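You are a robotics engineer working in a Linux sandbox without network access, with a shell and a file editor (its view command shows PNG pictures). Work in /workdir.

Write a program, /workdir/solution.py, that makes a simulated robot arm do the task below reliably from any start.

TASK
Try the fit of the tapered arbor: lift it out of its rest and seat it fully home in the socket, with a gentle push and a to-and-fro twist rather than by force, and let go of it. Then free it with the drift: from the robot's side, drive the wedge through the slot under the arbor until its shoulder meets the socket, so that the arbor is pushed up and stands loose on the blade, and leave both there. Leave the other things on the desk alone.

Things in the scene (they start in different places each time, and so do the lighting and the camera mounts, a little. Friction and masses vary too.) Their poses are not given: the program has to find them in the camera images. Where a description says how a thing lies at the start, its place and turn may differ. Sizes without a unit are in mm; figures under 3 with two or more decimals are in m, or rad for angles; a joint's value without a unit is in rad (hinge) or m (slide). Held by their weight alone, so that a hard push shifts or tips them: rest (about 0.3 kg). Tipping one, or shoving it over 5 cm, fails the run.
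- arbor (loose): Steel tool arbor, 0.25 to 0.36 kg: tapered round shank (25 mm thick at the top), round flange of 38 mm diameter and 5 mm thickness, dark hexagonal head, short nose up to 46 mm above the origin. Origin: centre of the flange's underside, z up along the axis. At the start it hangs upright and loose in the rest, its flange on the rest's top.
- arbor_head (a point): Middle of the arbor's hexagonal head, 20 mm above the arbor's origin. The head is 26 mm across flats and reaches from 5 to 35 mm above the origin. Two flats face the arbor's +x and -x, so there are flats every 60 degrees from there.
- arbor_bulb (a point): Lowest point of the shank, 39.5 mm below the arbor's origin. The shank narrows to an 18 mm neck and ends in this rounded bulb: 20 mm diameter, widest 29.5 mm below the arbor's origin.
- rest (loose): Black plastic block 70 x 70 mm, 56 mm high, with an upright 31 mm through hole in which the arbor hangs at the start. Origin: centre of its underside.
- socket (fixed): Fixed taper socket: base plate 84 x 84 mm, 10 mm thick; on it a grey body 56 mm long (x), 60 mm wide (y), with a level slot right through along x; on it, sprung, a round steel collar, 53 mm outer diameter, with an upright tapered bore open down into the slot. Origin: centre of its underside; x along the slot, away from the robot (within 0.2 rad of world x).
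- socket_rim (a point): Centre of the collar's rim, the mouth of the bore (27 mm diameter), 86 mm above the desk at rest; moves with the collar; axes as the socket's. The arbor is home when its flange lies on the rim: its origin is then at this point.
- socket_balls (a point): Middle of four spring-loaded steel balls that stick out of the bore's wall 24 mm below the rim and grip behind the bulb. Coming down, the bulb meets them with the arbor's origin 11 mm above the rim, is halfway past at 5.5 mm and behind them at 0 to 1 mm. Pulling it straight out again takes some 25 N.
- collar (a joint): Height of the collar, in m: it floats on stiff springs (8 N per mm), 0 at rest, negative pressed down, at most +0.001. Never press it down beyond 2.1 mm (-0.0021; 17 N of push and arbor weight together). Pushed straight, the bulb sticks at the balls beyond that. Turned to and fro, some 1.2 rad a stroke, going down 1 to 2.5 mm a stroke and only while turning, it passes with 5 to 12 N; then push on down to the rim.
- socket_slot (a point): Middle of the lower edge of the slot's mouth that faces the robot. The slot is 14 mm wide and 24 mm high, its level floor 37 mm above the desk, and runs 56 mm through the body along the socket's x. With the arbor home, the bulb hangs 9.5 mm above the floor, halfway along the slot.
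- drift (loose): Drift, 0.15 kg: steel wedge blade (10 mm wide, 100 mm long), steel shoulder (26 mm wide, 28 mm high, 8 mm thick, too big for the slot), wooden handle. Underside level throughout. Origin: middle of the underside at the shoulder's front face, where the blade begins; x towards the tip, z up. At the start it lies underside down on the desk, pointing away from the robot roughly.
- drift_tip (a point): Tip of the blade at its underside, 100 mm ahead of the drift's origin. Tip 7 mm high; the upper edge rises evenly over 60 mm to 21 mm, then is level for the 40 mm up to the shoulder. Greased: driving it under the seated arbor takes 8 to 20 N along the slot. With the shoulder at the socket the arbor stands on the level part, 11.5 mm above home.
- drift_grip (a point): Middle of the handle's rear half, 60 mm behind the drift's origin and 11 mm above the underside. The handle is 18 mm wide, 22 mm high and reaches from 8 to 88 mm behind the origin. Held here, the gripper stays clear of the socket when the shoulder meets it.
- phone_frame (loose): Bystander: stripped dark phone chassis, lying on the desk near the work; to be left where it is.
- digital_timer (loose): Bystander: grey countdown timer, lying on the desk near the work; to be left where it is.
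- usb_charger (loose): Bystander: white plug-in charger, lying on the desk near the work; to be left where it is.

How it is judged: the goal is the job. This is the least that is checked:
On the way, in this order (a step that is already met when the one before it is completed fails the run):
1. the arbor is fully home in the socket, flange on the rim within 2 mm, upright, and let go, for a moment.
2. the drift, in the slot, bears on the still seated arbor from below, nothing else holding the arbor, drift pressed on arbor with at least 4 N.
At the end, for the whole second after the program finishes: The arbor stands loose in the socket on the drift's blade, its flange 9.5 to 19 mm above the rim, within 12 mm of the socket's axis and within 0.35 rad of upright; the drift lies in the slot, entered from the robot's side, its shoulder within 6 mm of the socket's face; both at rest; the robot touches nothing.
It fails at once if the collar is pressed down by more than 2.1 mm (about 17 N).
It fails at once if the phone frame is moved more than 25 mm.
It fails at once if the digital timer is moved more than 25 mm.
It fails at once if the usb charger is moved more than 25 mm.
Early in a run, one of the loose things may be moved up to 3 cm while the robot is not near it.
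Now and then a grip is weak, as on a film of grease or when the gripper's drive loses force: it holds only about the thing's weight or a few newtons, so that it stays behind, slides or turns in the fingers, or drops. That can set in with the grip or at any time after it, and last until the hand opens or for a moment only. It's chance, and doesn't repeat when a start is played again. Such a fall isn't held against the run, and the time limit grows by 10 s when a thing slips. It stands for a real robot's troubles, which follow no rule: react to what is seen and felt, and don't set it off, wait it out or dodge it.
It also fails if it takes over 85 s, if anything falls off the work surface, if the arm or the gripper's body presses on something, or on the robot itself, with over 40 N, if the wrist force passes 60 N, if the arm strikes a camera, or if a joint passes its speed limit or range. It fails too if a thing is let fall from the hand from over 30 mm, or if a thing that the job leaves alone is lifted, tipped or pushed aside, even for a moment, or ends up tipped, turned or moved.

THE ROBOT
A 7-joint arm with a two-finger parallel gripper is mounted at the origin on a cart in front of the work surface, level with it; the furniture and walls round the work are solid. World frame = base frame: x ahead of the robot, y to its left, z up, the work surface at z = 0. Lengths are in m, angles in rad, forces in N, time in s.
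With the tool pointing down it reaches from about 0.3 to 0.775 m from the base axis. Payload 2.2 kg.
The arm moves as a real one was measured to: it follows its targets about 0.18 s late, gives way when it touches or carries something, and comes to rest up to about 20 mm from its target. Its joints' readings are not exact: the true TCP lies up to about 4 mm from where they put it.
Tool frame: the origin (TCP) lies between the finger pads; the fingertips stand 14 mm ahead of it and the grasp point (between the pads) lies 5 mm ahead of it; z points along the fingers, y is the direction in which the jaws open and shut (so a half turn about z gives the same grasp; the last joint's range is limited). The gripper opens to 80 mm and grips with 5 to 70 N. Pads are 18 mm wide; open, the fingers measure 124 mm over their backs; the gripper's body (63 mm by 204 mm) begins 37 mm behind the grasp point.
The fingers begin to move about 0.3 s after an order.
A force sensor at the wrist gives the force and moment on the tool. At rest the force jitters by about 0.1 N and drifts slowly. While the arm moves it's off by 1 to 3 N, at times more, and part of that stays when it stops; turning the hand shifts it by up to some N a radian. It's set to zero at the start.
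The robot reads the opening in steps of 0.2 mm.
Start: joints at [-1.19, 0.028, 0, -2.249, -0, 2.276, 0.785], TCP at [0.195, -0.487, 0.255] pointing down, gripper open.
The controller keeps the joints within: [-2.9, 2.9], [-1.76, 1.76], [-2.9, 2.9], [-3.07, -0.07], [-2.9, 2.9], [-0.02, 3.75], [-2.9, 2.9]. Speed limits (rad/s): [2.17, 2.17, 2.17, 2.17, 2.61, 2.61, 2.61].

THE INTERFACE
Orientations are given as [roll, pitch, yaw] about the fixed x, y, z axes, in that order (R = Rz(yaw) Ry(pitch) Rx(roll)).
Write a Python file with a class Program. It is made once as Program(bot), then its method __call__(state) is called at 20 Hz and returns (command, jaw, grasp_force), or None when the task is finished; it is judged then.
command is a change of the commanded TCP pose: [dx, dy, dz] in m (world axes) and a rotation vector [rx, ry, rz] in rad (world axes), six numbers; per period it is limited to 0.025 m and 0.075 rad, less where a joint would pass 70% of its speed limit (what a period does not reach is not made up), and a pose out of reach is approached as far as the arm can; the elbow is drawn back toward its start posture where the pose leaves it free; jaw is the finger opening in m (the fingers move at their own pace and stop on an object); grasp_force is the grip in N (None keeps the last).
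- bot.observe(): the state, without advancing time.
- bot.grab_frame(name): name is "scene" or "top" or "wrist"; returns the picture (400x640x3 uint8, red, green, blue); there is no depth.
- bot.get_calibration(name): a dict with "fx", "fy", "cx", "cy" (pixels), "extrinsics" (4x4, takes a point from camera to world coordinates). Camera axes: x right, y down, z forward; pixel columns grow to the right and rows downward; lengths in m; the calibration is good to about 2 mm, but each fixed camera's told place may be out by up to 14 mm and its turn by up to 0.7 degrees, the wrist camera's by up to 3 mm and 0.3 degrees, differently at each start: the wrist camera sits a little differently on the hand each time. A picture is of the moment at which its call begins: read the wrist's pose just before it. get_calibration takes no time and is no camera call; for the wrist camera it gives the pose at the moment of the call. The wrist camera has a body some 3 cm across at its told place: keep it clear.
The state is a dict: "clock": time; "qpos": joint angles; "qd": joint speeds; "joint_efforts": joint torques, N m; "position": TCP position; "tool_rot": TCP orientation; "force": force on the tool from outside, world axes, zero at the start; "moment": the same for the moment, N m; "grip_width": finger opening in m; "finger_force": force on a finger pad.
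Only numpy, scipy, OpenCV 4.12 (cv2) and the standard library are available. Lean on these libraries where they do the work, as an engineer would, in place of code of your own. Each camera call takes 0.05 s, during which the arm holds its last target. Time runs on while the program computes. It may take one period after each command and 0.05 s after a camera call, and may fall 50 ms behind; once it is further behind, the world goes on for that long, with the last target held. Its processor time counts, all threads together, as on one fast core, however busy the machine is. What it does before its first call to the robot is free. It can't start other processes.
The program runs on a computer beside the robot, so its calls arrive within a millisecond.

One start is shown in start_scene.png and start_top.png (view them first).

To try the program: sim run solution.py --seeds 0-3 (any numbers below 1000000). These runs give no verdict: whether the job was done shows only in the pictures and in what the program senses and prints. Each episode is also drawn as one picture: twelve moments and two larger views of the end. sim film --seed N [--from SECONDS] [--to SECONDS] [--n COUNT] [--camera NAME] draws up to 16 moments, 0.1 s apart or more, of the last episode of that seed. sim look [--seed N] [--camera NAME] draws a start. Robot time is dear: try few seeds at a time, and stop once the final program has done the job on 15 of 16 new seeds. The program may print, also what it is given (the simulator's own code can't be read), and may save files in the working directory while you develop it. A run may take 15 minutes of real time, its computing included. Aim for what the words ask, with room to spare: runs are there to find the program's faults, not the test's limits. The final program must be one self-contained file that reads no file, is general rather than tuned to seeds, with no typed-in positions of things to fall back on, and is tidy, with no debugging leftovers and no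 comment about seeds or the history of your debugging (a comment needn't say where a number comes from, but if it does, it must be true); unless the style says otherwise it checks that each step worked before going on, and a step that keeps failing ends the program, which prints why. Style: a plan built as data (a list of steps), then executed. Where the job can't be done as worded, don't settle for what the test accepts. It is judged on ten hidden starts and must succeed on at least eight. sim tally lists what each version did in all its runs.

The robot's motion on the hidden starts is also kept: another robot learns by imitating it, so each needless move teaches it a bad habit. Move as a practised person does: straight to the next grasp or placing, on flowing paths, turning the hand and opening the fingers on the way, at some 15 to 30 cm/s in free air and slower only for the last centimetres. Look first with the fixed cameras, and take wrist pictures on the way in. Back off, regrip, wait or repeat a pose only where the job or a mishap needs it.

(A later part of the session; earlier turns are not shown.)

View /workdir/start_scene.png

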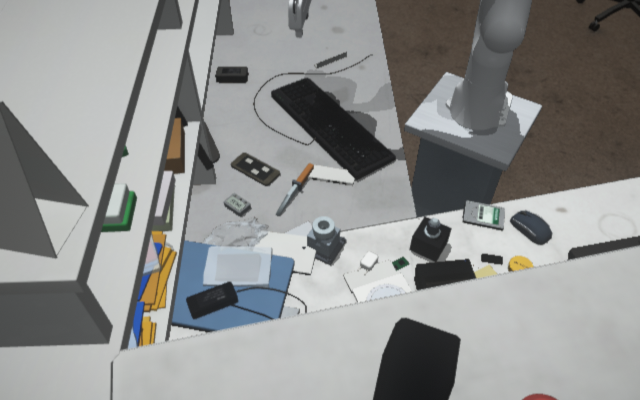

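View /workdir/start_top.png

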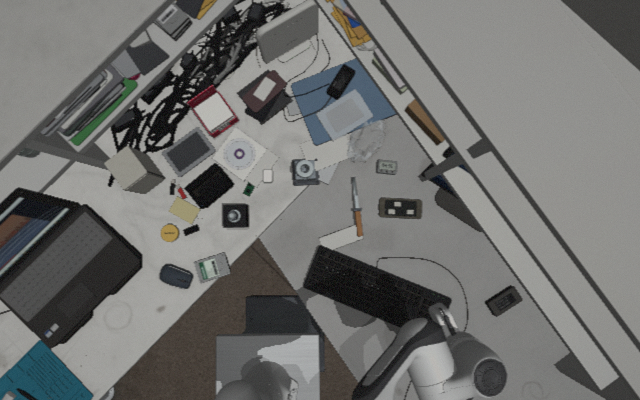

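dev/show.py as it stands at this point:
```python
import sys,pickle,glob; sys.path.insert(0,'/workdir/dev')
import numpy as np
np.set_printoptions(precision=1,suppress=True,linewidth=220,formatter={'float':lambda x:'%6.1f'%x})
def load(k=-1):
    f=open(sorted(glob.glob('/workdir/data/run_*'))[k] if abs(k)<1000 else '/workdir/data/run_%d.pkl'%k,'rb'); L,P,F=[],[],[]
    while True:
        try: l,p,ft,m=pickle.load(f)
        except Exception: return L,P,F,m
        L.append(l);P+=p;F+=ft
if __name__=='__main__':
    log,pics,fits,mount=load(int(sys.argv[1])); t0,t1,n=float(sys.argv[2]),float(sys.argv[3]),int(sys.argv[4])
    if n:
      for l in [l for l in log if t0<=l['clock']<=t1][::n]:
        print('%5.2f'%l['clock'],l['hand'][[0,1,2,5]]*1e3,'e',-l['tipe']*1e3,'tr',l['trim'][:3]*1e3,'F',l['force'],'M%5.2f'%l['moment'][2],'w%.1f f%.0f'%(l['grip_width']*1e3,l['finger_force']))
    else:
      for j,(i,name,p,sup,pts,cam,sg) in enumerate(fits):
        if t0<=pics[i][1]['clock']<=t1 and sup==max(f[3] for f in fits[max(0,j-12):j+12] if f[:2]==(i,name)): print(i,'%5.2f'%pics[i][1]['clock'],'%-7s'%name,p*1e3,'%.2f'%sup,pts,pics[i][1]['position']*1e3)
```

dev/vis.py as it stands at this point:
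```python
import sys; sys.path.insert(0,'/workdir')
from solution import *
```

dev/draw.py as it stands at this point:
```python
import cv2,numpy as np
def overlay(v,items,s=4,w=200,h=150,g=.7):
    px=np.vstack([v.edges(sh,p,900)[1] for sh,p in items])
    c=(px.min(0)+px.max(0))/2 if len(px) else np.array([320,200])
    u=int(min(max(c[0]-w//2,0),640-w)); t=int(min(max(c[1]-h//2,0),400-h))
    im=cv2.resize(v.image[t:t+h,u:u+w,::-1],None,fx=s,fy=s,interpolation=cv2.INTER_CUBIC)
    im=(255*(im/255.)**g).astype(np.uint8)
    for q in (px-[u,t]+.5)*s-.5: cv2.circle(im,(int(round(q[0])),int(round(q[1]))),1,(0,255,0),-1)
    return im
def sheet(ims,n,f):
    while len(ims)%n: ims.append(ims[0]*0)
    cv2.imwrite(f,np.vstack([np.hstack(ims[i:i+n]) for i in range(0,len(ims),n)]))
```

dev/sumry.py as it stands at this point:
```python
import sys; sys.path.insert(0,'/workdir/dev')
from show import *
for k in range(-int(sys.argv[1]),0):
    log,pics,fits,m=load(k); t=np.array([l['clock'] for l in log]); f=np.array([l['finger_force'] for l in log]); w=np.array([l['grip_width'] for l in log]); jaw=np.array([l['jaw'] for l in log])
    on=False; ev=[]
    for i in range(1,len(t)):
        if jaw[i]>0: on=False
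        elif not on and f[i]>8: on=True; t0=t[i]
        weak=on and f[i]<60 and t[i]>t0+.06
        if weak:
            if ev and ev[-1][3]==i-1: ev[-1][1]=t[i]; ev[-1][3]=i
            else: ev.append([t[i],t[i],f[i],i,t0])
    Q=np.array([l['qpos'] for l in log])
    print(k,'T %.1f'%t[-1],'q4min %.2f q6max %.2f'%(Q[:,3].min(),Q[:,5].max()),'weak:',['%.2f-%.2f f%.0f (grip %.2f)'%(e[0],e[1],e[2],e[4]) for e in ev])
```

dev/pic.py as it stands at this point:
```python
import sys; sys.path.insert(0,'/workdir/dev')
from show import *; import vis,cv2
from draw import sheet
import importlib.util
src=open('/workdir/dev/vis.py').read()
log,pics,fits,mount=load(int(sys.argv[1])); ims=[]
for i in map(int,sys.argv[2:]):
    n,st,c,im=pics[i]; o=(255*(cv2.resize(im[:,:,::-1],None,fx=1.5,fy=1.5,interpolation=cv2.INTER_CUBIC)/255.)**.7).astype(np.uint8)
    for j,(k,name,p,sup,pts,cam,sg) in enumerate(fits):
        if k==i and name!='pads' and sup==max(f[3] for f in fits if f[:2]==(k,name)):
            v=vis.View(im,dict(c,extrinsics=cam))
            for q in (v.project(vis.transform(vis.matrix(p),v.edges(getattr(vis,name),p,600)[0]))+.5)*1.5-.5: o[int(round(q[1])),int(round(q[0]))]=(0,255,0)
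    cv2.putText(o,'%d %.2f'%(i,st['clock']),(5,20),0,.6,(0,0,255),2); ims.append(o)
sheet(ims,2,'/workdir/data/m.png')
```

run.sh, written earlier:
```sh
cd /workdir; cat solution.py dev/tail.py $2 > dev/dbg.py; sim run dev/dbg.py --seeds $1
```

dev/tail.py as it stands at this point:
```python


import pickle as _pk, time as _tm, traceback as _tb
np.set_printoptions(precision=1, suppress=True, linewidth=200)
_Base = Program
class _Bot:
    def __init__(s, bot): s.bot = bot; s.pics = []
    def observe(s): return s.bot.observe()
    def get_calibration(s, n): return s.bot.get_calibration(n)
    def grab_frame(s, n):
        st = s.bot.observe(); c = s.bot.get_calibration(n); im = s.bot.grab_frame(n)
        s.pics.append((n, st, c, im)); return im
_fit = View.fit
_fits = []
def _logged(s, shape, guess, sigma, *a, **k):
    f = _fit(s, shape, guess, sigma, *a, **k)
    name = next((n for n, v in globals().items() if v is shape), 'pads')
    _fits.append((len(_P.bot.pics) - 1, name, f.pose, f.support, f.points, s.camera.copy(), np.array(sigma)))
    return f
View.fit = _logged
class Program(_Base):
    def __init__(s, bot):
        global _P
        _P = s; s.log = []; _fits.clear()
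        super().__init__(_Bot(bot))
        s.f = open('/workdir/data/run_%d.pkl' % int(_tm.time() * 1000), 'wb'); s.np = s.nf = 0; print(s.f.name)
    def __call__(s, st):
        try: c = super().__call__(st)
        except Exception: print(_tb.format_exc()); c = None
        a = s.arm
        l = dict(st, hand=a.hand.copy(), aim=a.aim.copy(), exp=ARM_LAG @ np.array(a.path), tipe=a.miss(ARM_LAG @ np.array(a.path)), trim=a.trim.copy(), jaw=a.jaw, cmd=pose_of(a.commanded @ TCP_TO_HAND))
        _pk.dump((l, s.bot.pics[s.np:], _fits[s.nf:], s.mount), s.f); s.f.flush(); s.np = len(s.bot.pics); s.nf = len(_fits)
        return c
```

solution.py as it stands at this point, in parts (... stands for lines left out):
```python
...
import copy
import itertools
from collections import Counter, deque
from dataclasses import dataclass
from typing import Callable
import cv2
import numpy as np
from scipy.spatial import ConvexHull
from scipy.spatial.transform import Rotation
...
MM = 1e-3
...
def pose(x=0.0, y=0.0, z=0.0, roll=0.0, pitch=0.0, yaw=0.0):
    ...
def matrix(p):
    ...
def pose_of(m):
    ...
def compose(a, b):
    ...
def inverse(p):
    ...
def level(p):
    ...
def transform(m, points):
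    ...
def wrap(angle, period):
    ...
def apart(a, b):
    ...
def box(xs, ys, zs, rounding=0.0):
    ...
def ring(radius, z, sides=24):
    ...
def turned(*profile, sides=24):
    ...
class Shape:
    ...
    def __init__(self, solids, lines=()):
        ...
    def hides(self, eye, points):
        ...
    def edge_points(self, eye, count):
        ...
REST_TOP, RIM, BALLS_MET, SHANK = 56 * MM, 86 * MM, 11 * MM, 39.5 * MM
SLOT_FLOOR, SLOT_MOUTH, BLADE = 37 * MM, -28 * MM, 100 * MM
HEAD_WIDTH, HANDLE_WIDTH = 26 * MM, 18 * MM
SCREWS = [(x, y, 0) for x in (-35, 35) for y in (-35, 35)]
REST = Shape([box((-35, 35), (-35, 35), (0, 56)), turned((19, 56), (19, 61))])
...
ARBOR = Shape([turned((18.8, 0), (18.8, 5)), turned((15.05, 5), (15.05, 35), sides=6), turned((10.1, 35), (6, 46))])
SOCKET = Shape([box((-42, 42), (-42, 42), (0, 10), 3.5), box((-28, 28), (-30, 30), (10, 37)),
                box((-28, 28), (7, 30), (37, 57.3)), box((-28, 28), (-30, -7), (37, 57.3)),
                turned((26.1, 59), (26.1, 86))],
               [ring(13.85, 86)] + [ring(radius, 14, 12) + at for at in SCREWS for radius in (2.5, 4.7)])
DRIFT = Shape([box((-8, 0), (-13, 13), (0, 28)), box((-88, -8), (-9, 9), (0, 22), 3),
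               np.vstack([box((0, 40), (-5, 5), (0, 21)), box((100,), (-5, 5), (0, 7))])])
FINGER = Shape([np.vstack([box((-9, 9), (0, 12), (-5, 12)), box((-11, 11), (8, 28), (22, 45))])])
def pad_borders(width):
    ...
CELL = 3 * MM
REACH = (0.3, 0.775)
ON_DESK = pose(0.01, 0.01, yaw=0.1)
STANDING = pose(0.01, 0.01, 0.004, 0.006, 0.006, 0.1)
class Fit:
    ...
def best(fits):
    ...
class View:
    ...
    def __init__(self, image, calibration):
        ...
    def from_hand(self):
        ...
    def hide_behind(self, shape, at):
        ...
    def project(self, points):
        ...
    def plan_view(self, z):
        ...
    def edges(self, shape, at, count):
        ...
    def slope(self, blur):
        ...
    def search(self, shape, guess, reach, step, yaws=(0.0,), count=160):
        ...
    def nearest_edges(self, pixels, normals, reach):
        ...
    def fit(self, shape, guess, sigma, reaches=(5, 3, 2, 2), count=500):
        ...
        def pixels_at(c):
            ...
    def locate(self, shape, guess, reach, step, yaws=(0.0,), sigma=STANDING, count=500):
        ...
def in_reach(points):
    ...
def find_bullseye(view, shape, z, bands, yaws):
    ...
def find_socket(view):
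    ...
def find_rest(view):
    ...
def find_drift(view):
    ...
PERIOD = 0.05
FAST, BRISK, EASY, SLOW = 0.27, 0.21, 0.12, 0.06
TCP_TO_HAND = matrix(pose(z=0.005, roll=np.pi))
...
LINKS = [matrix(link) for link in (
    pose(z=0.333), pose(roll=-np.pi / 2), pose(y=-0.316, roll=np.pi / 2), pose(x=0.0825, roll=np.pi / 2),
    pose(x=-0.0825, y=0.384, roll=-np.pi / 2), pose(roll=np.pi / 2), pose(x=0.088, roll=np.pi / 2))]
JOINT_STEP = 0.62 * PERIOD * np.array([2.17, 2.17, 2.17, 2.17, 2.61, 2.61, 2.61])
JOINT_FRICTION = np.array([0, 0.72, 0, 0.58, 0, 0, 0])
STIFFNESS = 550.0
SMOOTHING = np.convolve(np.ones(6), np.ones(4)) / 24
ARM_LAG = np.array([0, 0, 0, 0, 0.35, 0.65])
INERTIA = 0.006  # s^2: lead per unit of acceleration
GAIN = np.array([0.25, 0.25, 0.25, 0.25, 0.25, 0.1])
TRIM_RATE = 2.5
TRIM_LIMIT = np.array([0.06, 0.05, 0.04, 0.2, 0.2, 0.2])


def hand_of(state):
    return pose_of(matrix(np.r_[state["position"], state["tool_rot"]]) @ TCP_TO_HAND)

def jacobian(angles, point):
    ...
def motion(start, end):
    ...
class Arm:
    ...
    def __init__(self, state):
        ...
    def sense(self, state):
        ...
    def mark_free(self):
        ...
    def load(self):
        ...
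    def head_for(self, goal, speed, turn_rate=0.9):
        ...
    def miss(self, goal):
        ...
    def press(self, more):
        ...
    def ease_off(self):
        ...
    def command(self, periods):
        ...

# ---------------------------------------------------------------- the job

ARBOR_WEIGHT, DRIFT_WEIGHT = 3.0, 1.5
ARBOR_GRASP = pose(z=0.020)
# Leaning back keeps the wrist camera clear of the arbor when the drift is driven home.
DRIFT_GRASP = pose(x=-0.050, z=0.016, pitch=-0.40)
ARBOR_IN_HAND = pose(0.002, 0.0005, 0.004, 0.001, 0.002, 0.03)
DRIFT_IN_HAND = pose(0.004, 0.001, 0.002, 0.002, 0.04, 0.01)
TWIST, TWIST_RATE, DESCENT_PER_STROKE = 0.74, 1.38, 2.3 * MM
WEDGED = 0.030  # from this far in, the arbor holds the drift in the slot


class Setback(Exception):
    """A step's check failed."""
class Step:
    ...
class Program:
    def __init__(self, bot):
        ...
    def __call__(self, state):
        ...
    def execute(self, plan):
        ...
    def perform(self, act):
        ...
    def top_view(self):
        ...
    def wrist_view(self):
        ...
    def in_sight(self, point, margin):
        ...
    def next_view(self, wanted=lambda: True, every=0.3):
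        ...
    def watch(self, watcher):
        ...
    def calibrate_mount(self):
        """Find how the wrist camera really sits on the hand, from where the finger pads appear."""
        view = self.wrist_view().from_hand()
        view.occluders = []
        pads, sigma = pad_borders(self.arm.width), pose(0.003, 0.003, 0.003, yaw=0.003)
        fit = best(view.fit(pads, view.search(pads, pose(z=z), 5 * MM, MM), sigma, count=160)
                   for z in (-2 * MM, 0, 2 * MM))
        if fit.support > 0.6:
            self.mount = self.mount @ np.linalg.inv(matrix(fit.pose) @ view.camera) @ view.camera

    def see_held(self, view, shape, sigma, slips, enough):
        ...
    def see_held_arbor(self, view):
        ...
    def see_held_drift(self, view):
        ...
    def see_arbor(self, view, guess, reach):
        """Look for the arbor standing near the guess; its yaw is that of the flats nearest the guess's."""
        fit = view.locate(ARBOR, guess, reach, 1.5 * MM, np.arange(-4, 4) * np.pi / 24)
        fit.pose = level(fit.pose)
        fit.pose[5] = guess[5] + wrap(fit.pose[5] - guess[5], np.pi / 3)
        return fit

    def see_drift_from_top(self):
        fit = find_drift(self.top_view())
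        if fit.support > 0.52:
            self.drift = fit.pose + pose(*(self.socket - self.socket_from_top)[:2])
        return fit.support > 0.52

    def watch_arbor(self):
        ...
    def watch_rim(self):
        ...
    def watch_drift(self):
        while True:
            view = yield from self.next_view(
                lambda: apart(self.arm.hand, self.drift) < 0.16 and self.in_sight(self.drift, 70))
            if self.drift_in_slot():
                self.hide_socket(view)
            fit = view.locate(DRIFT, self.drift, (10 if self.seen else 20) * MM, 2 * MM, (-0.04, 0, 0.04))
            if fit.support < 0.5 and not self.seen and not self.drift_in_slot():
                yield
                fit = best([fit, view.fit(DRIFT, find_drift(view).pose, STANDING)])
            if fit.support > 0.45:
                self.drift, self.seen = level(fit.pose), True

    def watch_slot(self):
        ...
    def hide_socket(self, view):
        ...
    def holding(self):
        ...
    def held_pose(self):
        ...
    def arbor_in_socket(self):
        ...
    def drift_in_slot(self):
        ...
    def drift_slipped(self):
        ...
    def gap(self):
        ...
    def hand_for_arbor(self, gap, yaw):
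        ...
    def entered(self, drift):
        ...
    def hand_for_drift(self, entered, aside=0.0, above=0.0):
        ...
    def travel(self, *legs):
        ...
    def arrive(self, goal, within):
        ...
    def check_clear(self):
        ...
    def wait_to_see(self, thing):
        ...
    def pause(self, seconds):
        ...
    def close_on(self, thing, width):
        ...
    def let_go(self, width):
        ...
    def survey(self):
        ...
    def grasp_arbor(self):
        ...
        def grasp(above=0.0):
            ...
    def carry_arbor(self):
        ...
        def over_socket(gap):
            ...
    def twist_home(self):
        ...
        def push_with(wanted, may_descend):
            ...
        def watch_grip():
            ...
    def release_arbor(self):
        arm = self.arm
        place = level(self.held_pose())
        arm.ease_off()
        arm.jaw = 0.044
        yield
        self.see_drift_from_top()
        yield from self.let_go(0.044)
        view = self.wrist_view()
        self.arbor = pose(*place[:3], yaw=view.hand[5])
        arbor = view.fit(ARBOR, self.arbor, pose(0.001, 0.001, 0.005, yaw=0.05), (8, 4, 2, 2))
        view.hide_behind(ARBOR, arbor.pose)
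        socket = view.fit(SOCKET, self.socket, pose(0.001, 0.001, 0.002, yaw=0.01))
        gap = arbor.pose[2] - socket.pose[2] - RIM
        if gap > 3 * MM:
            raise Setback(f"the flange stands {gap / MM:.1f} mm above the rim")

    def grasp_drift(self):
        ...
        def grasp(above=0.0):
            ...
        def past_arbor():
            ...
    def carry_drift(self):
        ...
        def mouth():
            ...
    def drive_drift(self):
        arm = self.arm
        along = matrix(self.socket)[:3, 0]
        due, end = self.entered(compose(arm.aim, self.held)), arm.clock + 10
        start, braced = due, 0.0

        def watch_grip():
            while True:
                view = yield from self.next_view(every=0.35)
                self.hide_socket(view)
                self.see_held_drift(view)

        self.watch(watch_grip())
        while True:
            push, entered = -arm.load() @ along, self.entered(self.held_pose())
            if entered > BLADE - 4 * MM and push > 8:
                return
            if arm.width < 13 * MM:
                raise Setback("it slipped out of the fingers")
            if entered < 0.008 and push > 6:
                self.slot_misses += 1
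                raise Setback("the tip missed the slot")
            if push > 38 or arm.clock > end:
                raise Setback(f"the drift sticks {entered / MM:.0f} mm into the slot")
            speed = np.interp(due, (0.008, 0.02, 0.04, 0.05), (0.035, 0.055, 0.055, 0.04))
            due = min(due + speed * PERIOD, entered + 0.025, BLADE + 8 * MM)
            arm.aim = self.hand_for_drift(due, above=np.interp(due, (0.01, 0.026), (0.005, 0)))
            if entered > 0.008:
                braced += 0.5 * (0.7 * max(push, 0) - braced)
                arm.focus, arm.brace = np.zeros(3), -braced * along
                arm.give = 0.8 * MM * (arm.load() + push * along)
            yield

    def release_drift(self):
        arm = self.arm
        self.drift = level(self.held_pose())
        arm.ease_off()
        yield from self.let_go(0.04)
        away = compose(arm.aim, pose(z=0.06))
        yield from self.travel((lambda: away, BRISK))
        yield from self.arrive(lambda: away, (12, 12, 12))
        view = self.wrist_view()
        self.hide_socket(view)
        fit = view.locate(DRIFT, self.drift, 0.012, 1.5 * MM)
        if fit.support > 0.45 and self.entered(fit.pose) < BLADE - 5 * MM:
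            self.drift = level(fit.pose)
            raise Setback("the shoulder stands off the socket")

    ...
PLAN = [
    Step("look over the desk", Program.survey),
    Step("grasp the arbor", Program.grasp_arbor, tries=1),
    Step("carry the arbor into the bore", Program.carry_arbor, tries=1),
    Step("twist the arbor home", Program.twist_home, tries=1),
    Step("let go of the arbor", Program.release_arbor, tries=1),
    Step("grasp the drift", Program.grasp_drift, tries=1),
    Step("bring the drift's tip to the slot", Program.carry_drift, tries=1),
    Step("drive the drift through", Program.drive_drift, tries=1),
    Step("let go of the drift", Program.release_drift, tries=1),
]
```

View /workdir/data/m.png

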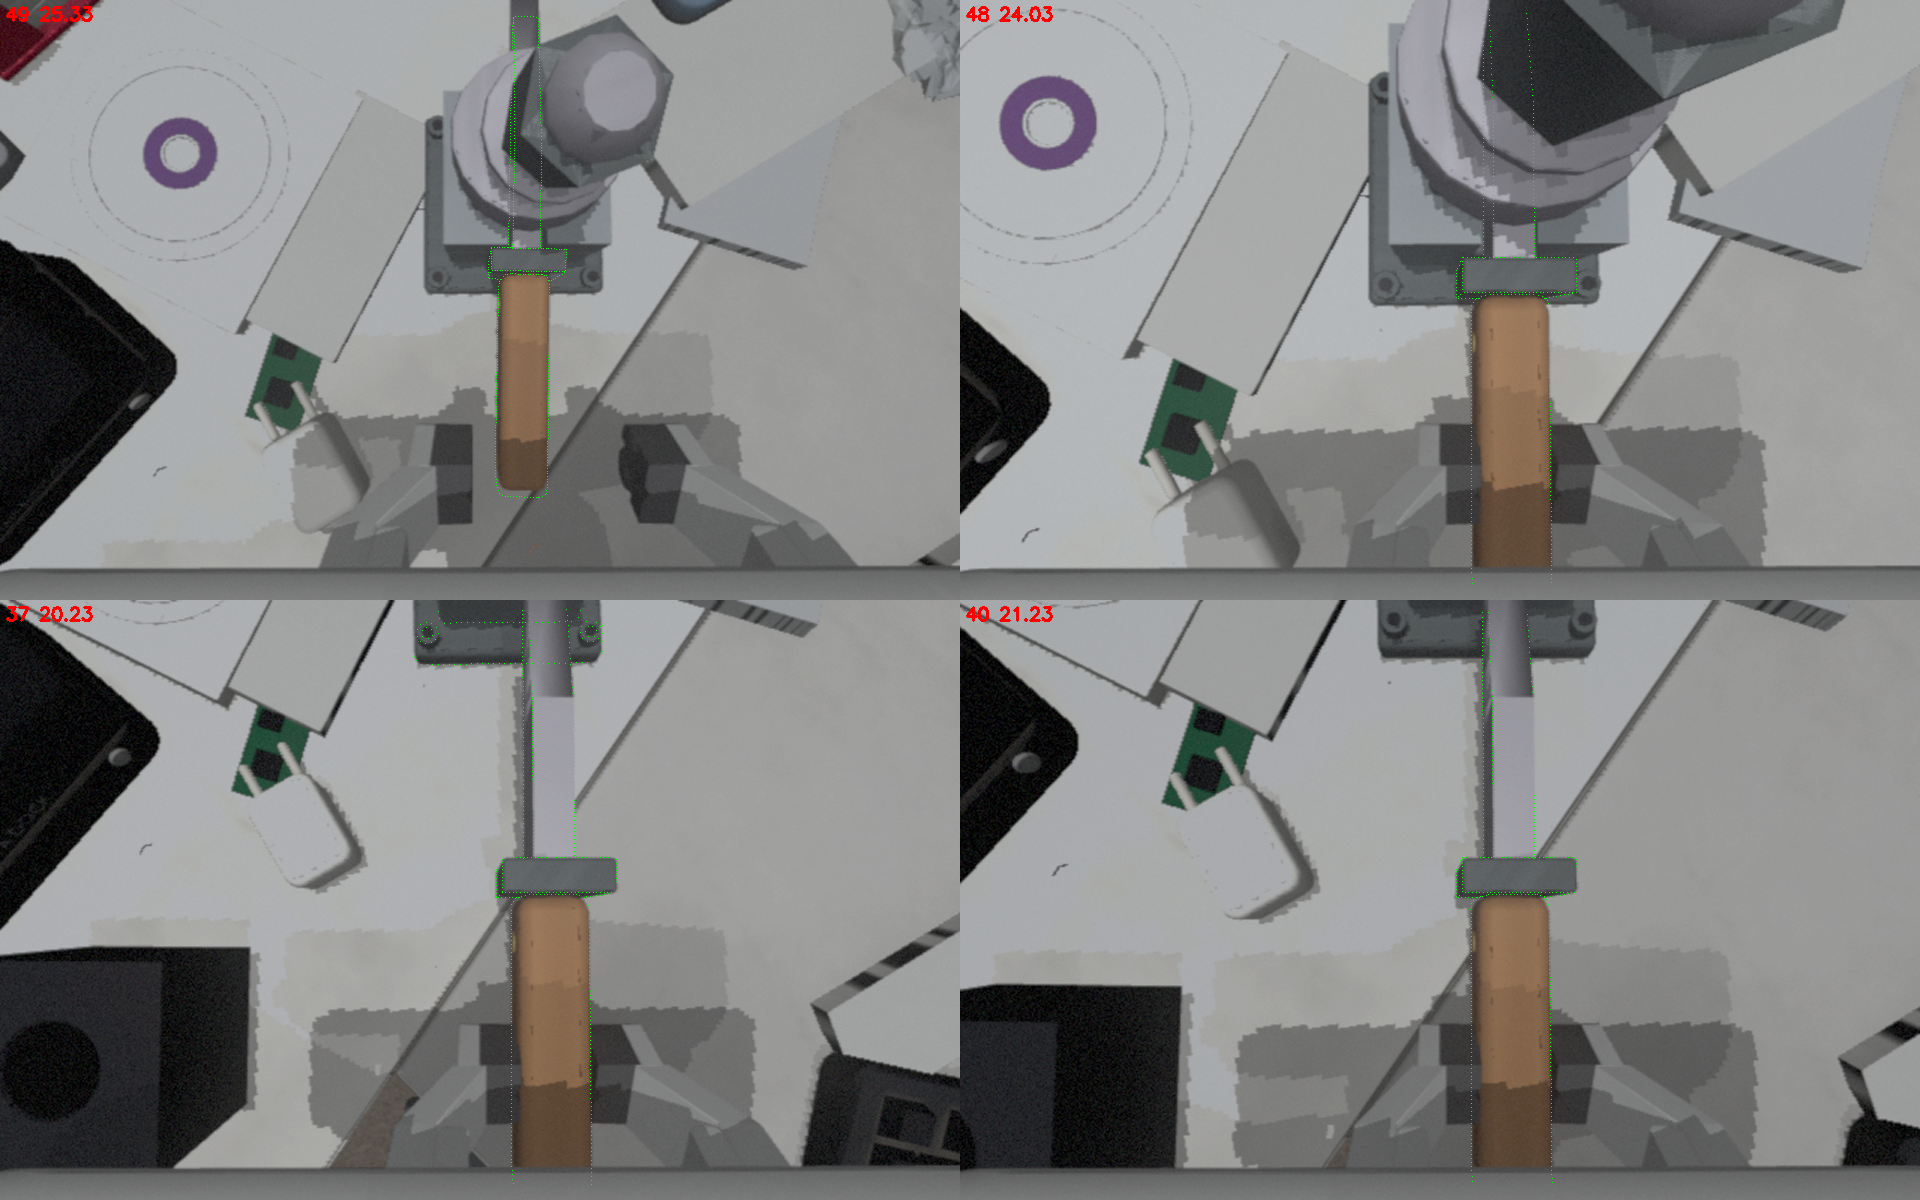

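```bash
cd /workdir; cat > dev/end.py <<'E'
import sys; sys.path.insert(0,'/workdir/dev')
from show import *; from vis import *; import draw
def endstate(k):
    log,pics,fits,m=load(k); i=len(pics)-1
    so=[f for f in fits if f[1]=='SOCKET' and f[3]>.3][-1][2]
    v=View(pics[i][3],pics[i][2]); v.camera=v.camera@m
    ar=so+pose(z=RIM+.0115); v.hide_behind(ARBOR,ar); v.hide_behind(DRIFT,compose(so,pose(-.028,0,.037)))
    s=v.locate(SOCKET,level(so),.009,.0015); v.occluders=[]; v.hide_behind(SOCKET,s.pose); v.hide_behind(ARBOR,ar)
    d=best(v.fit(DRIFT,compose(s.pose,pose(-.028+x,0,.037,pitch=p)),pose(.003,.002,.001,.01,.05,.03),(6,4,2,2)) for x in (0,-.003,-.006) for p in (0,-.05,-.1))
    v.occluders=[]
    a=best(v.fit(ARBOR,v.fit(ARBOR,compose(s.pose,compose(pose(z=RIM-.018,roll=r,pitch=p),pose(z=.0295,yaw=y))),pose(.002,.002,.002,.1,.1,.2),(10,6,3),200).pose,pose(.002,.002,.003,.1,.1,.1),(3,2,2)) for r in (-.1,0,.1) for p in (-.1,0,.1) for y in (0,.35,.7))
    print(k,'socket %.2f'%s.support,'| drift',(compose(inverse(s.pose),d.pose)-pose(-.028,0,.037))*1e3,'%.2f'%d.support,'| arbor',(compose(inverse(s.pose),a.pose)-pose(z=RIM))[:5]*1e3,'%.2f'%a.support)
    return pics[i][3][:300,200:500,::-1]
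if __name__=='__main__':
    ims=[endstate(k) for k in range(-int(sys.argv[1]),0)]; draw.sheet([(255*(i/255.)**.7).astype(np.uint8) for i in ims],4,'/workdir/data/m.png')
E
python3 dev/end.py 6
```

```text
-6 socket 0.50 | drift [   0.2    0.1   -0.7    0.5 -125.5  -15.1] 0.71 | arbor [   1.8   -0.2    9.0  211.0   97.6] 0.21
-5 socket 0.56 | drift [  -5.8   -0.4    0.0   -0.2   -1.7    6.6] 0.12 | arbor [  -2.6   -1.6   19.0   -3.3   -3.1] 0.40
-4 socket 0.59 | drift [   0.1   -0.2   -0.5   -4.0 -131.5    7.3] 0.71 | arbor [  -5.5    1.1    9.9 -144.5    2.5] 0.20
-3 socket 0.64 | drift [   0.3   -0.8   -0.1   -4.0  -70.4   30.8] 0.64 | arbor [  -3.4   -2.4   12.3   30.3 -190.8] 0.66
-2 socket 0.67 | drift [   0.6   -0.2   -0.0   -2.8 -108.2    5.0] 0.79 | arbor [  -5.5    0.6   11.5  -23.0  -36.7] 0.30
-1 socket 0.63 | drift [   0.7    0.7    0.0   -1.4 -108.7   -9.5] 0.73 | arbor [  -4.9   -1.2   10.8  -35.1  -70.1] 0.26
```

```bash
cd /workdir; sim film --seed 4 --from 23.6 --to 26.6 --n 12 --camera wrist; python3 - <<'E'
import sys; sys.path.insert(0,'dev')
from show import *
np.set_printoptions(formatter={'float':lambda x:'%7.3f'%x})
log=load(-1)[0]
for l in log[::2]:
    if 17<l['clock']<18.4 or 20.5<l['clock']<21 or l['clock']>23.4: print('%.2f'%l['clock'],l['hand'],l['force'],l['moment'],'%.1f'%(l['grip_width']*1e3))
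E
```

```text
picture: /workdir/pics/part_0_4.png
17.03 [  0.527  -0.300   0.015  -0.000  -0.401   0.083] [  3.185  -0.952   0.378] [ -0.067   0.531   0.010] 40.0
17.13 [  0.527  -0.300   0.014  -0.002  -0.402   0.089] [  2.479  -1.096   0.287] [ -0.066   0.529   0.011] 40.0
17.23 [  0.528  -0.300   0.014  -0.004  -0.402   0.094] [  2.676  -1.153   0.313] [ -0.061   0.537   0.017] 37.9
17.33 [  0.528  -0.301   0.015  -0.006  -0.404   0.098] [  2.717  -0.735   0.381] [ -0.063   0.515   0.017] 29.1
17.43 [  0.528  -0.301   0.016  -0.006  -0.405   0.099] [  2.671  -0.690  -0.139] [ -0.012   0.559   0.044] 19.3
17.53 [  0.529  -0.301   0.016  -0.005  -0.406   0.097] [  2.770  -0.572  -1.133] [ -0.066   0.694   0.029] 17.5
17.63 [  0.529  -0.301   0.016  -0.003  -0.406   0.092] [  2.789  -1.154  -1.212] [ -0.085   0.678   0.008] 17.5
17.73 [  0.529  -0.300   0.017   0.000  -0.407   0.086] [  3.350  -1.008  -1.537] [ -0.082   0.683   0.015] 17.5
17.83 [  0.529  -0.300   0.019   0.002  -0.408   0.081] [  2.637  -1.172  -1.554] [ -0.065   0.707   0.013] 17.5
17.98 [  0.528  -0.300   0.028  -0.004  -0.411   0.077] [  2.926  -1.295  -1.547] [ -0.103   0.680   0.003] 17.5
18.08 [  0.528  -0.298   0.034  -0.007  -0.412   0.074] [  3.609  -2.285  -1.163] [ -0.135   0.664  -0.005] 17.5
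18.23 [  0.525  -0.288   0.045   0.000  -0.411   0.060] [  3.469  -1.614  -1.693] [ -0.077   0.672   0.001] 17.5
18.33 [  0.522  -0.277   0.051   0.008  -0.406   0.052] [  3.429  -1.920  -2.374] [ -0.104   0.658   0.009] 17.5
20.63 [  0.485  -0.028   0.066  -0.014  -0.401  -0.191] [  1.760  -0.776  -1.260] [  0.188   0.658   0.024] 17.5
20.73 [  0.486  -0.030   0.062  -0.015  -0.400  -0.191] [  1.567  -1.112  -1.312] [  0.158   0.684   0.003] 17.5
20.83 [  0.487  -0.031   0.060  -0.013  -0.400  -0.191] [  1.826  -1.111  -1.125] [  0.165   0.674   0.012] 17.5
20.98 [  0.488  -0.030   0.059  -0.008  -0.401  -0.193] [  1.775  -0.983  -1.237] [  0.154   0.678   0.005] 17.5
23.43 [  0.584  -0.049   0.054  -0.010  -0.407  -0.187] [  2.312  -0.969  -3.455] [  0.237   0.988   0.047] 17.5
23.53 [  0.584  -0.049   0.054  -0.010  -0.407  -0.187] [  1.830  -1.162  -3.085] [  0.165   0.996  -0.039] 17.5
23.63 [  0.584  -0.049   0.054  -0.010  -0.407  -0.188] [  1.717  -1.156  -3.493] [  0.188   1.063  -0.015] 17.5
23.78 [  0.585  -0.049   0.054  -0.010  -0.408  -0.188] [  1.599  -1.313  -3.545] [  0.184   1.088  -0.028] 17.5
23.88 [  0.585  -0.049   0.054  -0.010  -0.408  -0.189] [  1.354  -1.227  -3.426] [  0.188   1.144  -0.037] 17.5
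23.98 [  0.586  -0.049   0.054  -0.010  -0.409  -0.189] [  0.741  -1.389  -3.945] [  0.174   1.231  -0.063] 17.5
24.13 [  0.591  -0.049   0.055  -0.010  -0.415  -0.188] [  1.389  -1.006  -3.754] [  0.246   1.254  -0.005] 17.5
24.23 [  0.592  -0.049   0.055  -0.011  -0.414  -0.187] [ -4.692  -0.656   0.071] [  0.239   1.848  -0.031] 17.5
24.33 [  0.592  -0.049   0.054  -0.011  -0.413  -0.187] [  1.882  -1.170  -1.526] [  0.116   0.745  -0.032] 17.5
24.43 [  0.592  -0.049   0.054  -0.010  -0.413  -0.188] [  1.781  -1.578  -1.485] [  0.048   0.749  -0.085] 17.5
24.53 [  0.592  -0.049   0.054  -0.010  -0.414  -0.189] [  1.648  -0.898   0.328] [  0.120   0.526   0.015] 19.7
24.63 [  0.593  -0.048   0.055  -0.009  -0.419  -0.187] [  1.834  -0.799   0.035] [  0.122   0.534   0.012] 28.4
24.73 [  0.593  -0.048   0.055  -0.009  -0.421  -0.187] [  2.116  -0.714   0.299] [  0.141   0.537   0.020] 37.5
24.83 [  0.593  -0.048   0.055  -0.010  -0.421  -0.187] [  2.055  -0.887  -0.104] [  0.142   0.543   0.018] 39.7
24.93 [  0.593  -0.049   0.058  -0.011  -0.424  -0.187] [  2.097  -1.409  -0.635] [  0.146   0.568   0.020] 40.0
25.03 [  0.591  -0.051   0.065  -0.011  -0.430  -0.187] [  2.365  -1.968  -1.314] [  0.134   0.572   0.002] 40.0
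25.13 [  0.588  -0.052   0.076  -0.013  -0.437  -0.187] [  2.532  -0.741  -0.165] [  0.113   0.542   0.008] 40.0
25.23 [  0.583  -0.050   0.088  -0.012  -0.436  -0.187] [  2.251  -0.807   0.721] [  0.108   0.570   0.010] 40.0
25.33 [  0.578  -0.047   0.099  -0.009  -0.430  -0.187] [  2.356  -1.342  -0.327] [  0.121   0.535   0.030] 40.0
```

View /workdir/pics/part_0_4.png

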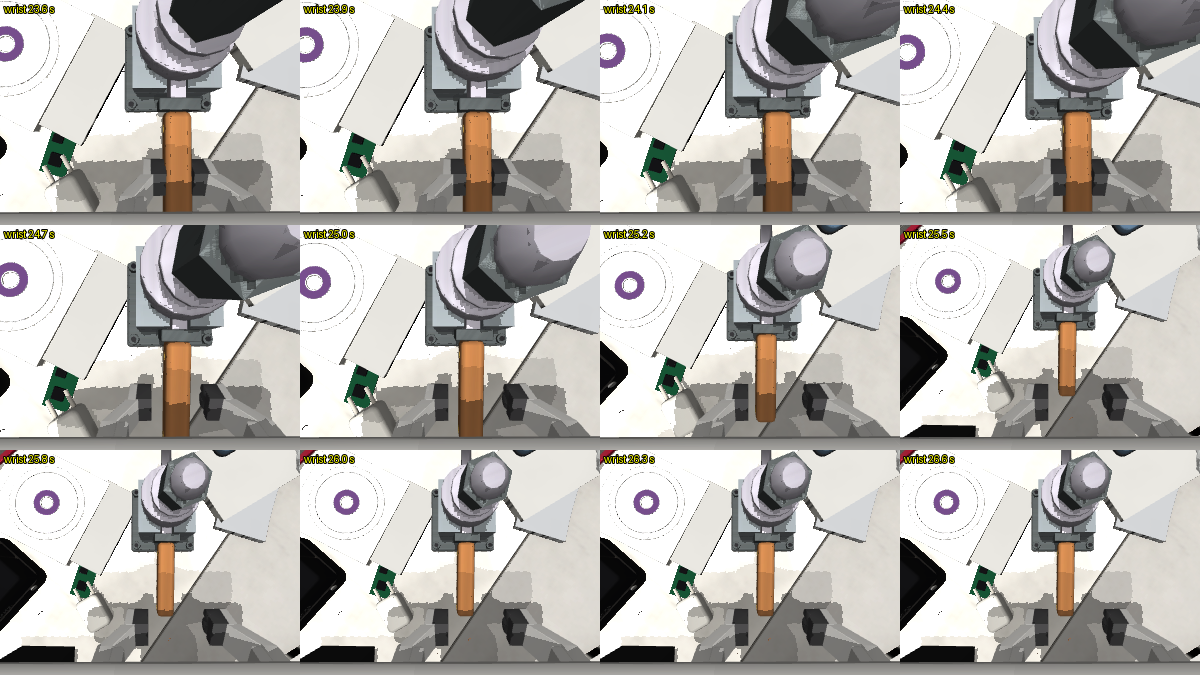

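```bash
cd /workdir; python3 - <<'E'
s=open('dev/end.py').read()
a=s.index("    a=best("); b=s.index("    print(k")
s=s[:a]+'''    rng=np.random.default_rng(0); c=[]
    for _ in range(260):
        r,p=rng.uniform(-.25,.25,2); g=compose(s.pose,compose(pose(*rng.uniform(-.002,.002,2),RIM-.018+rng.uniform(0,.004),roll=r,pitch=p),pose(z=.0295,yaw=rng.uniform(0,1.05))))
        c.append(v.fit(ARBOR,g,pose(.002,.002,.002,.06,.06,.15),(14,9,5,3),120))
    c.sort(key=lambda f:-f.support)
    a=best(v.fit(ARBOR,v.fit(ARBOR,f.pose,pose(.002,.002,.003,.1,.1,.1),(6,3,2)).pose,pose(.002,.002,.003,.1,.1,.1),(3,2,2)) for f in c[:12])
    rel=compose(inverse(s.pose),a.pose); bulb=compose(rel,pose(z=-.0295))[:3]*1e3; dr=compose(inverse(s.pose),d.pose)
    print('   bulb centre',bulb,'clear of blade top by %.1f'%(compose(inverse(dr),pose(*bulb/1e3))[2]*1e3-31),end=' ')
'''+s[b:]
s=s.replace("(0,-.05,-.1))","(0,-.05,-.1,-.13))")
open('dev/end.py','w').write(s)
E
python3 dev/end.py 6
```

```text
   bulb centre [  -1.6   -0.2   69.7] clear of blade top by -1.1 -6 socket 0.50 | drift [   0.2    0.1   -0.7    0.5 -125.5  -15.1] 0.71 | arbor [  -6.8    1.1   12.8 -170.1  -66.0] 0.28
   bulb centre [  -2.5   -1.7   75.6] clear of blade top by 7.5 -5 socket 0.56 | drift [  -5.8   -0.4    0.0   -0.2   -1.7    6.6] 0.12 | arbor [  -2.5   -1.6   19.1   -2.3   -1.3] 0.41
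   bulb centre [  -0.8    0.6   69.3] clear of blade top by -2.0 -4 socket 0.59 | drift [   0.1   -0.2   -0.5   -4.0 -131.5    7.3] 0.71 | arbor [  -6.5    0.9   12.2 -150.4 -125.6] 0.38
   bulb centre [   1.1    1.1   69.3] clear of blade top by -0.7 -3 socket 0.64 | drift [   0.3   -0.8   -0.1   -4.0  -70.4   30.8] 0.64 | arbor [  -3.4   -2.4   12.3   30.6 -191.3] 0.67
   bulb centre [   1.9    3.3   70.8] clear of blade top by -0.5 -2 socket 0.67 | drift [   0.6   -0.2   -0.0   -2.8 -108.2    5.0] 0.79 | arbor [  -5.9    1.7   13.2 -168.4 -213.6] 0.36
   bulb centre [   3.5    0.1   70.6] clear of blade top by -0.9 -1 socket 0.63 | drift [   0.6    0.6   -0.1   -0.6 -108.4  -10.3] 0.74 | arbor [  -5.3   -1.3   12.7 -208.9 -228.8] 0.66
```

```bash
cd /workdir; python3 - <<'E'
s=open('solution.py').read()
def rep(a,b,n=1):
    global s
    assert s.count(a)>=1,a
    s=s.replace(a,b)
rep("GAIN = np.array([0.25, 0.25, 0.25, 0.25, 0.25, 0.1])\nTRIM_RATE = 2.5","GAIN = np.array([0.15, 0, 0.15, 0.2, 0.2, 0.1])\nTRIM_RATE = np.array([2.3, 1.7, 2.3, 2, 2, 2.3])")
rep("ARBOR_IN_HAND = pose(0.002, 0.0005, 0.004, 0.001, 0.002, 0.03)","ARBOR_IN_HAND = pose(0.002, 0.0005, 0.004, yaw=0.03)")
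rep("DRIFT_IN_HAND = pose(0.004, 0.001, 0.002, 0.002, 0.04, 0.01)","DRIFT_IN_HAND = pose(0.004, 0.001, 0.002, pitch=0.04, yaw=0.01)")
rep('''            speed = np.interp(due, (0.008, 0.02, 0.04, 0.05), (0.035, 0.055, 0.055, 0.04))
            due = min(due + speed * PERIOD, entered + 0.025, BLADE + 8 * MM)
            arm.aim = self.hand_for_drift(due, above=np.interp(due, (0.01, 0.026), (0.005, 0)))
            if entered > 0.008:
                braced += 0.5 * (0.7 * max(push, 0) - braced)
                arm.focus, arm.brace = np.zeros(3), -braced * along
                arm.give = 0.8 * MM * (arm.load() + push * along)
''','''            due += PERIOD * np.interp(due, (0.008, 0.02, 0.04, 0.05), (0.035, 0.05, 0.05, 0.04))
            due = min(np.clip(due, entered + 0.014 * (entered > WEDGED), entered + 0.026), BLADE + 8 * MM)
            arm.aim = self.hand_for_drift(due, above=np.interp(due, (0.012, 0.028), (0.005, 0)))
            if entered > 0.008:
                braced += 0.5 * (0.7 * max(push, 0) - braced)
                arm.focus, arm.brace = np.zeros(3), -braced * along
                arm.give = 0.8 * MM * (arm.load() + push * along)
            if entered > 0.015:
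                # A blade held off the slot's floor would lift the arbor too far and let it topple.
                arm.press(0.7 * (3 - arm.load()[2]))
''')
rep("        start, braced = due, 0.0\n","        braced = 0.0\n")
rep('''        fit = view.locate(DRIFT, self.drift, 0.012, 1.5 * MM)
        if fit.support > 0.45 and self.entered(fit.pose) < BLADE - 5 * MM:
            self.drift = level(fit.pose)
''','''        fit = self.see_drift_in_slot(view)
        if fit.support > 0.5 and self.entered(level(fit.pose)) < BLADE - 5 * MM:
            self.drift = fit.pose
''')
rep('''        view = self.wrist_view()
        self.hide_socket(view)
        fit = self.see_drift_in_slot(view)''','''        fit = self.see_drift_in_slot(self.wrist_view())''')
rep('''    def see_drift_from_top(self):''','''    def see_drift_in_slot(self, view):
        """Look for the drift left in the slot, where it may have slid back or tipped on the floor's edge."""
        self.hide_socket(view)
        mouth = compose(self.socket, pose(SLOT_MOUTH, 0, SLOT_FLOOR))
        outside = BLADE - self.entered(self.drift)
        guesses = [compose(compose(mouth, pose(pitch=pitch)), pose(x=-outside - back * MM))
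                   for pitch in (0, -0.09) for back in (0, 5, 10)]
        sigma = pose(0.004, 0.002, 0.0015, pitch=0.05, yaw=0.03)
        return best(view.fit(DRIFT, guess, sigma, (8, 4, 2, 2), 400) for guess in guesses)

    def see_drift_from_top(self):''')
rep('''            if self.drift_in_slot():
                self.hide_socket(view)
            fit = view.locate(DRIFT, self.drift, (10 if self.seen else 20) * MM, 2 * MM, (-0.04, 0, 0.04))
            if fit.support < 0.5 and not self.seen and not self.drift_in_slot():
''','''            if self.drift_in_slot():
                fit = self.see_drift_in_slot(view)
                if fit.support > 0.45:
                    self.drift, self.seen = fit.pose, True
                continue
            fit = view.locate(DRIFT, self.drift, (10 if self.seen else 20) * MM, 2 * MM, (-0.04, 0, 0.04))
            if fit.support < 0.5 and not self.seen:
''')
open('solution.py','w').write(s)
E
sh dev/run.sh 6-9; python3 dev/sumry.py 4; python3 dev/end.py 4
```

```text
seed 6: ran (23.2 s, 0.1 s of it while the program computed)
  peaks (forces smoothed over 0.04 s; joint_speed as a share of its limit): {'wrist_N': 8.6, 'joint_speed': 0.48}
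  printed:
    /workdir/data/run_1799216490742.pkl
      0.1 s  done: look over the desk
      4.7 s  done: grasp the arbor
      8.3 s  done: carry the arbor into the bore
     13.4 s  done: twist the arbor home
     13.8 s  done: let go of the arbor
     17.8 s  done: grasp the drift
     21.0 s  done: bring the drift's tip to the slot
     21.9 s  setback in 'drive the drift through': the tip missed the slot
    Giving up: 'drive the drift through' failed 1 times.
seed 7: ran (21.26 s, 0.11 s of it while the program computed)
  peaks (forces smoothed over 0.04 s; joint_speed as a share of its limit): {'wrist_N': 8.24, 'joint_speed': 0.49}
  printed:
    /workdir/data/run_1799216490712.pkl
      0.1 s  done: look over the desk
      4.7 s  done: grasp the arbor
      8.4 s  done: carry the arbor into the bore
     14.3 s  done: twist the arbor home
     14.7 s  done: let go of the arbor
     19.0 s  done: grasp the drift
     19.9 s  setback in 'bring the drift's tip to the slot': the drift slid or turned in the fingers
    Giving up: 'bring the drift's tip to the slot' failed 1 times.
seed 8: ran (27.59 s, 0.09 s of it while the program computed)
  peaks (forces smoothed over 0.04 s; joint_speed as a share of its limit): {'wrist_N': 18.08, 'joint_speed': 0.49}
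  printed:
    /workdir/data/run_1799216490789.pkl
      0.1 s  done: look over the desk
      4.7 s  done: grasp the arbor
      8.0 s  done: carry the arbor into the bore
     14.3 s  done: twist the arbor home
     14.8 s  done: let go of the arbor
     18.6 s  done: grasp the drift
     21.9 s  done: bring the drift's tip to the slot
     25.1 s  done: drive the drift through
     26.2 s  done: let go of the drift
seed 9: ran (25.31 s, 0.11 s of it while the program computed)
  peaks (forces smoothed over 0.04 s; joint_speed as a share of its limit): {'wrist_N': 17.24, 'joint_speed': 0.49}
  printed:
    /workdir/data/run_1799216490712.pkl
      0.1 s  done: look over the desk
      5.0 s  done: grasp the arbor
      8.8 s  done: carry the arbor into the bore
     13.3 s  done: twist the arbor home
     13.7 s  done: let go of the arbor
     17.2 s  done: grasp the drift
     19.5 s  done: bring the drift's tip to the slot
     22.8 s  done: drive the drift through
     24.0 s  done: let go of the drift
seed 6 drawn, picture: /workdir/pics/film_15_6.png
seed 7 drawn, picture: /workdir/pics/film_15_7.png
seed 8 drawn, picture: /workdir/pics/film_15_8.png
seed 9 drawn, picture: /workdir/pics/film_15_9.png
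4 run
-4 T 25.3 q4min -2.76 q6max 3.43 weak: []
-3 T 24.0 q4min -2.73 q6max 3.30 weak: ['17.41-17.56 f21 (grip 17.21)']
-2 T 21.9 q4min -2.76 q6max 3.48 weak: []
-1 T 26.2 q4min -2.83 q6max 3.46 weak: []
   bulb centre [   3.5    0.1   70.6] clear of blade top by -0.9 -4 socket 0.63 | drift [   0.6    0.6   -0.1   -0.6 -108.4  -10.3] 0.74 | arbor [  -5.3   -1.3   12.7 -208.9 -228.8] 0.66
   bulb centre [   0.6    0.0   68.3] clear of blade top by 0.5 -3 socket 0.46 | drift [   0.2   -0.2   -0.4    4.3   -6.7    0.3] 0.61 | arbor [  -2.8   -1.8   11.5   32.2 -125.3] 0.65
   bulb centre [  -1.8   -1.9   71.3] clear of blade top by 1.2 -2 socket 0.81 | drift [  -6.9   -2.1   -0.3   -2.2  -69.4   12.0] 0.38 | arbor [  -5.2   -4.0   14.5  -55.3 -121.9] 0.00
   bulb centre [   0.9   -0.0   67.9] clear of blade top by -0.4 -1 socket 0.67 | drift [   0.3   -0.8   -0.2   -4.6  -21.3   -8.8] 0.77 | arbor [  -2.5   -2.3   11.1  -13.4 -138.0] 0.70
```

```bash
cd /workdir; sed -i "s/run_%d.pkl' % int(_tm.time() \* 1000)/run_%d.pkl' % int(_tm.time() * 1e6)/" dev/tail.py; python3 dev/show.py -2 17.5 22 0;  python3 dev/show.py -2 20 22 2; python3 dev/show.py -2 6 8.5 0 | grep SOCK; python3 dev/pic.py -2 34 36 38 40 41 42; sim film --seed 7 --from 18.8 --to 21.2 --n 8 --camera wrist
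```

View /workdir/data/m.png

```text
27 18.15 DRIFT   [  38.8   -0.2  -34.2    0.0  405.3   -0.2] 0.75 338 [ 489.0 -373.6   23.8]
28 18.45 DRIFT   [  38.8   -0.3  -34.3    0.0  404.8   -0.1] 0.76 337 [ 487.8 -369.6   42.2]
29 18.75 DRIFT   [  38.8   -0.3  -34.3    0.0  404.8    0.1] 0.76 337 [ 481.9 -337.4   59.0]
30 19.05 DRIFT   [  38.7   -0.4  -34.3    0.0  383.4    5.7] 0.72 338 [ 470.6 -288.8   71.0]
30 19.05 SOCKET  [ 645.1 -103.3    2.6    0.0    0.0  -78.3] 0.54 91 [ 470.6 -288.8   71.0]
31 19.35 DRIFT   [  39.1   -0.4  -34.2    0.0  380.5    7.1] 0.69 326 [ 457.4 -237.0   80.9]
31 19.35 SOCKET  [ 643.9 -102.7    3.9    0.0    0.0  -77.9] 0.62 144 [ 457.4 -237.0   80.9]
32 19.65 DRIFT   [  38.8   -0.3  -34.1    0.0  384.2    5.6] 0.70 324 [ 446.8 -186.5   92.0]
32 19.65 SOCKET  [ 642.8 -102.2    4.3    0.0    0.0  -77.7] 0.68 144 [ 446.8 -186.5   92.0]
33 19.95 DRIFT   [  38.9   -0.3  -34.0    0.0  383.7    5.4] 0.76 324 [ 442.1 -138.4  103.0]
33 19.95 SOCKET  [ 641.8 -101.3    3.7    0.0    0.0  -77.4] 0.64 146 [ 442.1 -138.4  103.0]
34 20.25 DRIFT   [  38.7   -0.3  -34.0    0.0  393.6    2.7] 0.71 323 [ 443.2 -101.7  107.0]
34 20.25 SOCKET  [ 640.5 -101.0    4.1    0.0    0.0  -77.5] 0.68 103 [ 443.2 -101.7  107.0]
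35 20.55 DRIFT   [  38.7   -0.4  -34.3    0.0  407.8   -0.0] 0.77 333 [ 444.3  -89.1   96.1]
36 20.85 DRIFT   [  38.8   -0.4  -34.3    0.0  405.7   -0.4] 0.72 337 [ 451.0  -86.2   80.6]
37 21.20 DRIFT   [  38.7   -0.4  -34.4    0.0  406.9   -0.3] 0.73 337 [ 455.2  -84.1   66.4]
38 21.55 DRIFT   [  38.7   -0.4  -34.4    0.0  407.6   -0.5] 0.72 337 [ 460.1  -87.9   65.7]
20.05 [ 443.7 -124.2  100.3  -82.4] e [  -1.0    3.8    0.5   -0.9    8.4    2.4] tr [  -2.7   -1.1    3.9] F [  -2.7    0.6   -1.9] M-0.08 w17.5 f70
20.15 [ 444.2 -111.3  102.0  -81.4] e [  -2.7    1.5    1.6   -3.9    7.9    3.6] tr [  -2.4   -1.3    3.7] F [  -3.0    0.4   -1.4] M-0.06 w17.5 f70
20.25 [ 445.1 -101.8  102.3  -81.5] e [  -3.0    3.6    2.4   -7.7    4.4    3.3] tr [  -2.0   -1.5    3.4] F [  -3.0   -0.1   -1.9] M-0.06 w17.5 f70
20.40 [ 446.2  -93.5   98.5  -80.9] e [  -4.8   -3.3    1.5  -16.1    2.4    3.1] tr [  -0.9   -1.1    2.9] F [  -3.0    0.1   -1.8] M-0.06 w17.5 f70
20.50 [ 445.8  -90.4   93.9  -83.2] e [  -6.6   -4.0    0.3  -17.9    4.9    0.5] tr [   0.5   -0.5    2.7] F [  -3.7   -0.4   -1.7] M-0.07 w17.5 f70
20.65 [ 448.3  -87.5   86.1  -86.4] e [  -5.8   -2.4   -0.2  -15.1    5.9   -3.0] tr [   2.0    0.1    2.9] F [  -3.0   -0.2   -2.4] M-0.06 w17.5 f70
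20.75 [ 450.4  -86.8   80.9  -87.2] e [  -4.9   -1.7    1.4  -12.0    6.5   -4.4] tr [   3.0    0.3    2.7] F [  -3.4   -0.6   -1.8] M-0.08 w17.5 f70
20.85 [ 452.9  -86.4   76.0  -85.2] e [  -2.9   -1.0    0.3  -10.3    3.7   -2.8] tr [   3.7    0.5    2.5] F [  -3.4   -0.8   -1.7] M-0.07 w17.5 f70
21.00 [ 455.4  -85.4   68.3  -82.6] e [  -1.5    0.1    1.1   -7.8    3.9   -2.4] tr [   4.2    0.5    2.1] F [  -3.4   -0.8   -2.3] M-0.09 w17.5 f70
21.10 [ 456.2  -84.7   64.4  -80.8] e [  -0.9    1.0   -0.2   -6.0    5.4   -1.8] tr [   4.4    0.4    2.1] F [  -2.6   -1.1   -2.1] M-0.07 w17.5 f70
21.20 [ 457.1  -84.2   61.8  -79.4] e [  -0.0    1.6   -1.6   -4.1    4.2   -1.2] tr [   4.5    0.2    2.4] F [  -3.3   -0.6   -2.7] M-0.08 w17.5 f70
21.35 [ 458.4  -85.3   59.9  -80.0] e [   0.4    0.7   -3.0   -0.8    3.9   -2.7] tr [   4.3   -0.1    3.4] F [  -3.1   -0.4   -2.3] M-0.07 w17.5 f70
21.45 [ 459.8  -86.7   60.2  -80.6] e [   0.4   -0.7   -2.2   -0.6    0.4   -3.4] tr [   4.3   -0.1    3.9] F [  -3.2   -0.4   -1.9] M-0.08 w17.5 f70
21.55 [ 462.1  -88.1   61.2  -81.1] e [   0.9   -2.0   -0.5   -1.1   -4.5   -3.9] tr [   4.1    0.2    4.1] F [  -3.2   -0.8   -2.2] M-0.09 w17.5 f70
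21.70 [ 464.9  -88.9   61.8  -80.8] e [  -1.3   -2.7    0.7   -3.8   -8.2   -3.7] tr [   4.1    0.9    3.8] F [  -5.9   -0.0   -1.7] M-0.07 w17.5 f70
21.80 [ 465.0  -88.7   61.3  -80.4] e [  -4.2   -2.3   -0.0   -5.5   -6.8   -3.2] tr [   4.9    1.2    3.8] F [  -6.8   -0.3   -1.2] M-0.14 w17.5 f70
21.90 [ 465.2  -88.4   60.4  -80.4] e [  -4.6   -2.0   -1.6   -5.9   -2.8   -3.3] tr [   5.4    1.4    3.9] F [  -9.6    0.0   -0.5] M-0.18 w17.5 f70
8  6.40 SOCKET  [ 638.1 -105.1    0.4   -8.0   -2.2  -79.5] 0.64 324 [ 588.0  -22.1  172.5]
9  6.70 SOCKET  [ 638.9 -104.6   -0.9   -7.6   -2.8  -83.6] 0.67 331 [ 616.6  -67.1  176.7]
10  7.00 SOCKET  [ 639.5 -104.2   -0.1   -8.5    0.6  -83.6] 0.59 338 [ 636.8  -96.5  174.5]
11  7.30 SOCKET  [ 639.7 -103.9    0.1   -7.8    1.0  -84.1] 0.60 317 [ 640.5 -103.5  162.4]
12  7.60 SOCKET  [ 639.7 -103.9    0.1   -9.1    1.1  -83.1] 0.58 314 [ 639.5 -103.6  153.1]
13  7.90 SOCKET  [ 639.8 -103.4    0.2   -8.7    1.5  -82.6] 0.61 306 [ 639.4 -103.6  140.6]
14  8.20 SOCKET  [ 639.8 -103.0    0.2   -8.4    0.8  -82.5] 0.61 297 [ 639.6 -103.6  129.1]
picture: /workdir/pics/part_1_7.png
Traceback (most recent call last):
  File "/workdir/dev/pic.py", line 8, in <module>
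    n,st,c,im=pics[i]; o=(255*(cv2.resize(im[:,:,::-1],None,fx=1.5,fy=1.5,interpolation=cv2.INTER_CUBIC)/255.)**.7).astype(np.uint8)
              ~~~~^^^
IndexError: list index out of range
```

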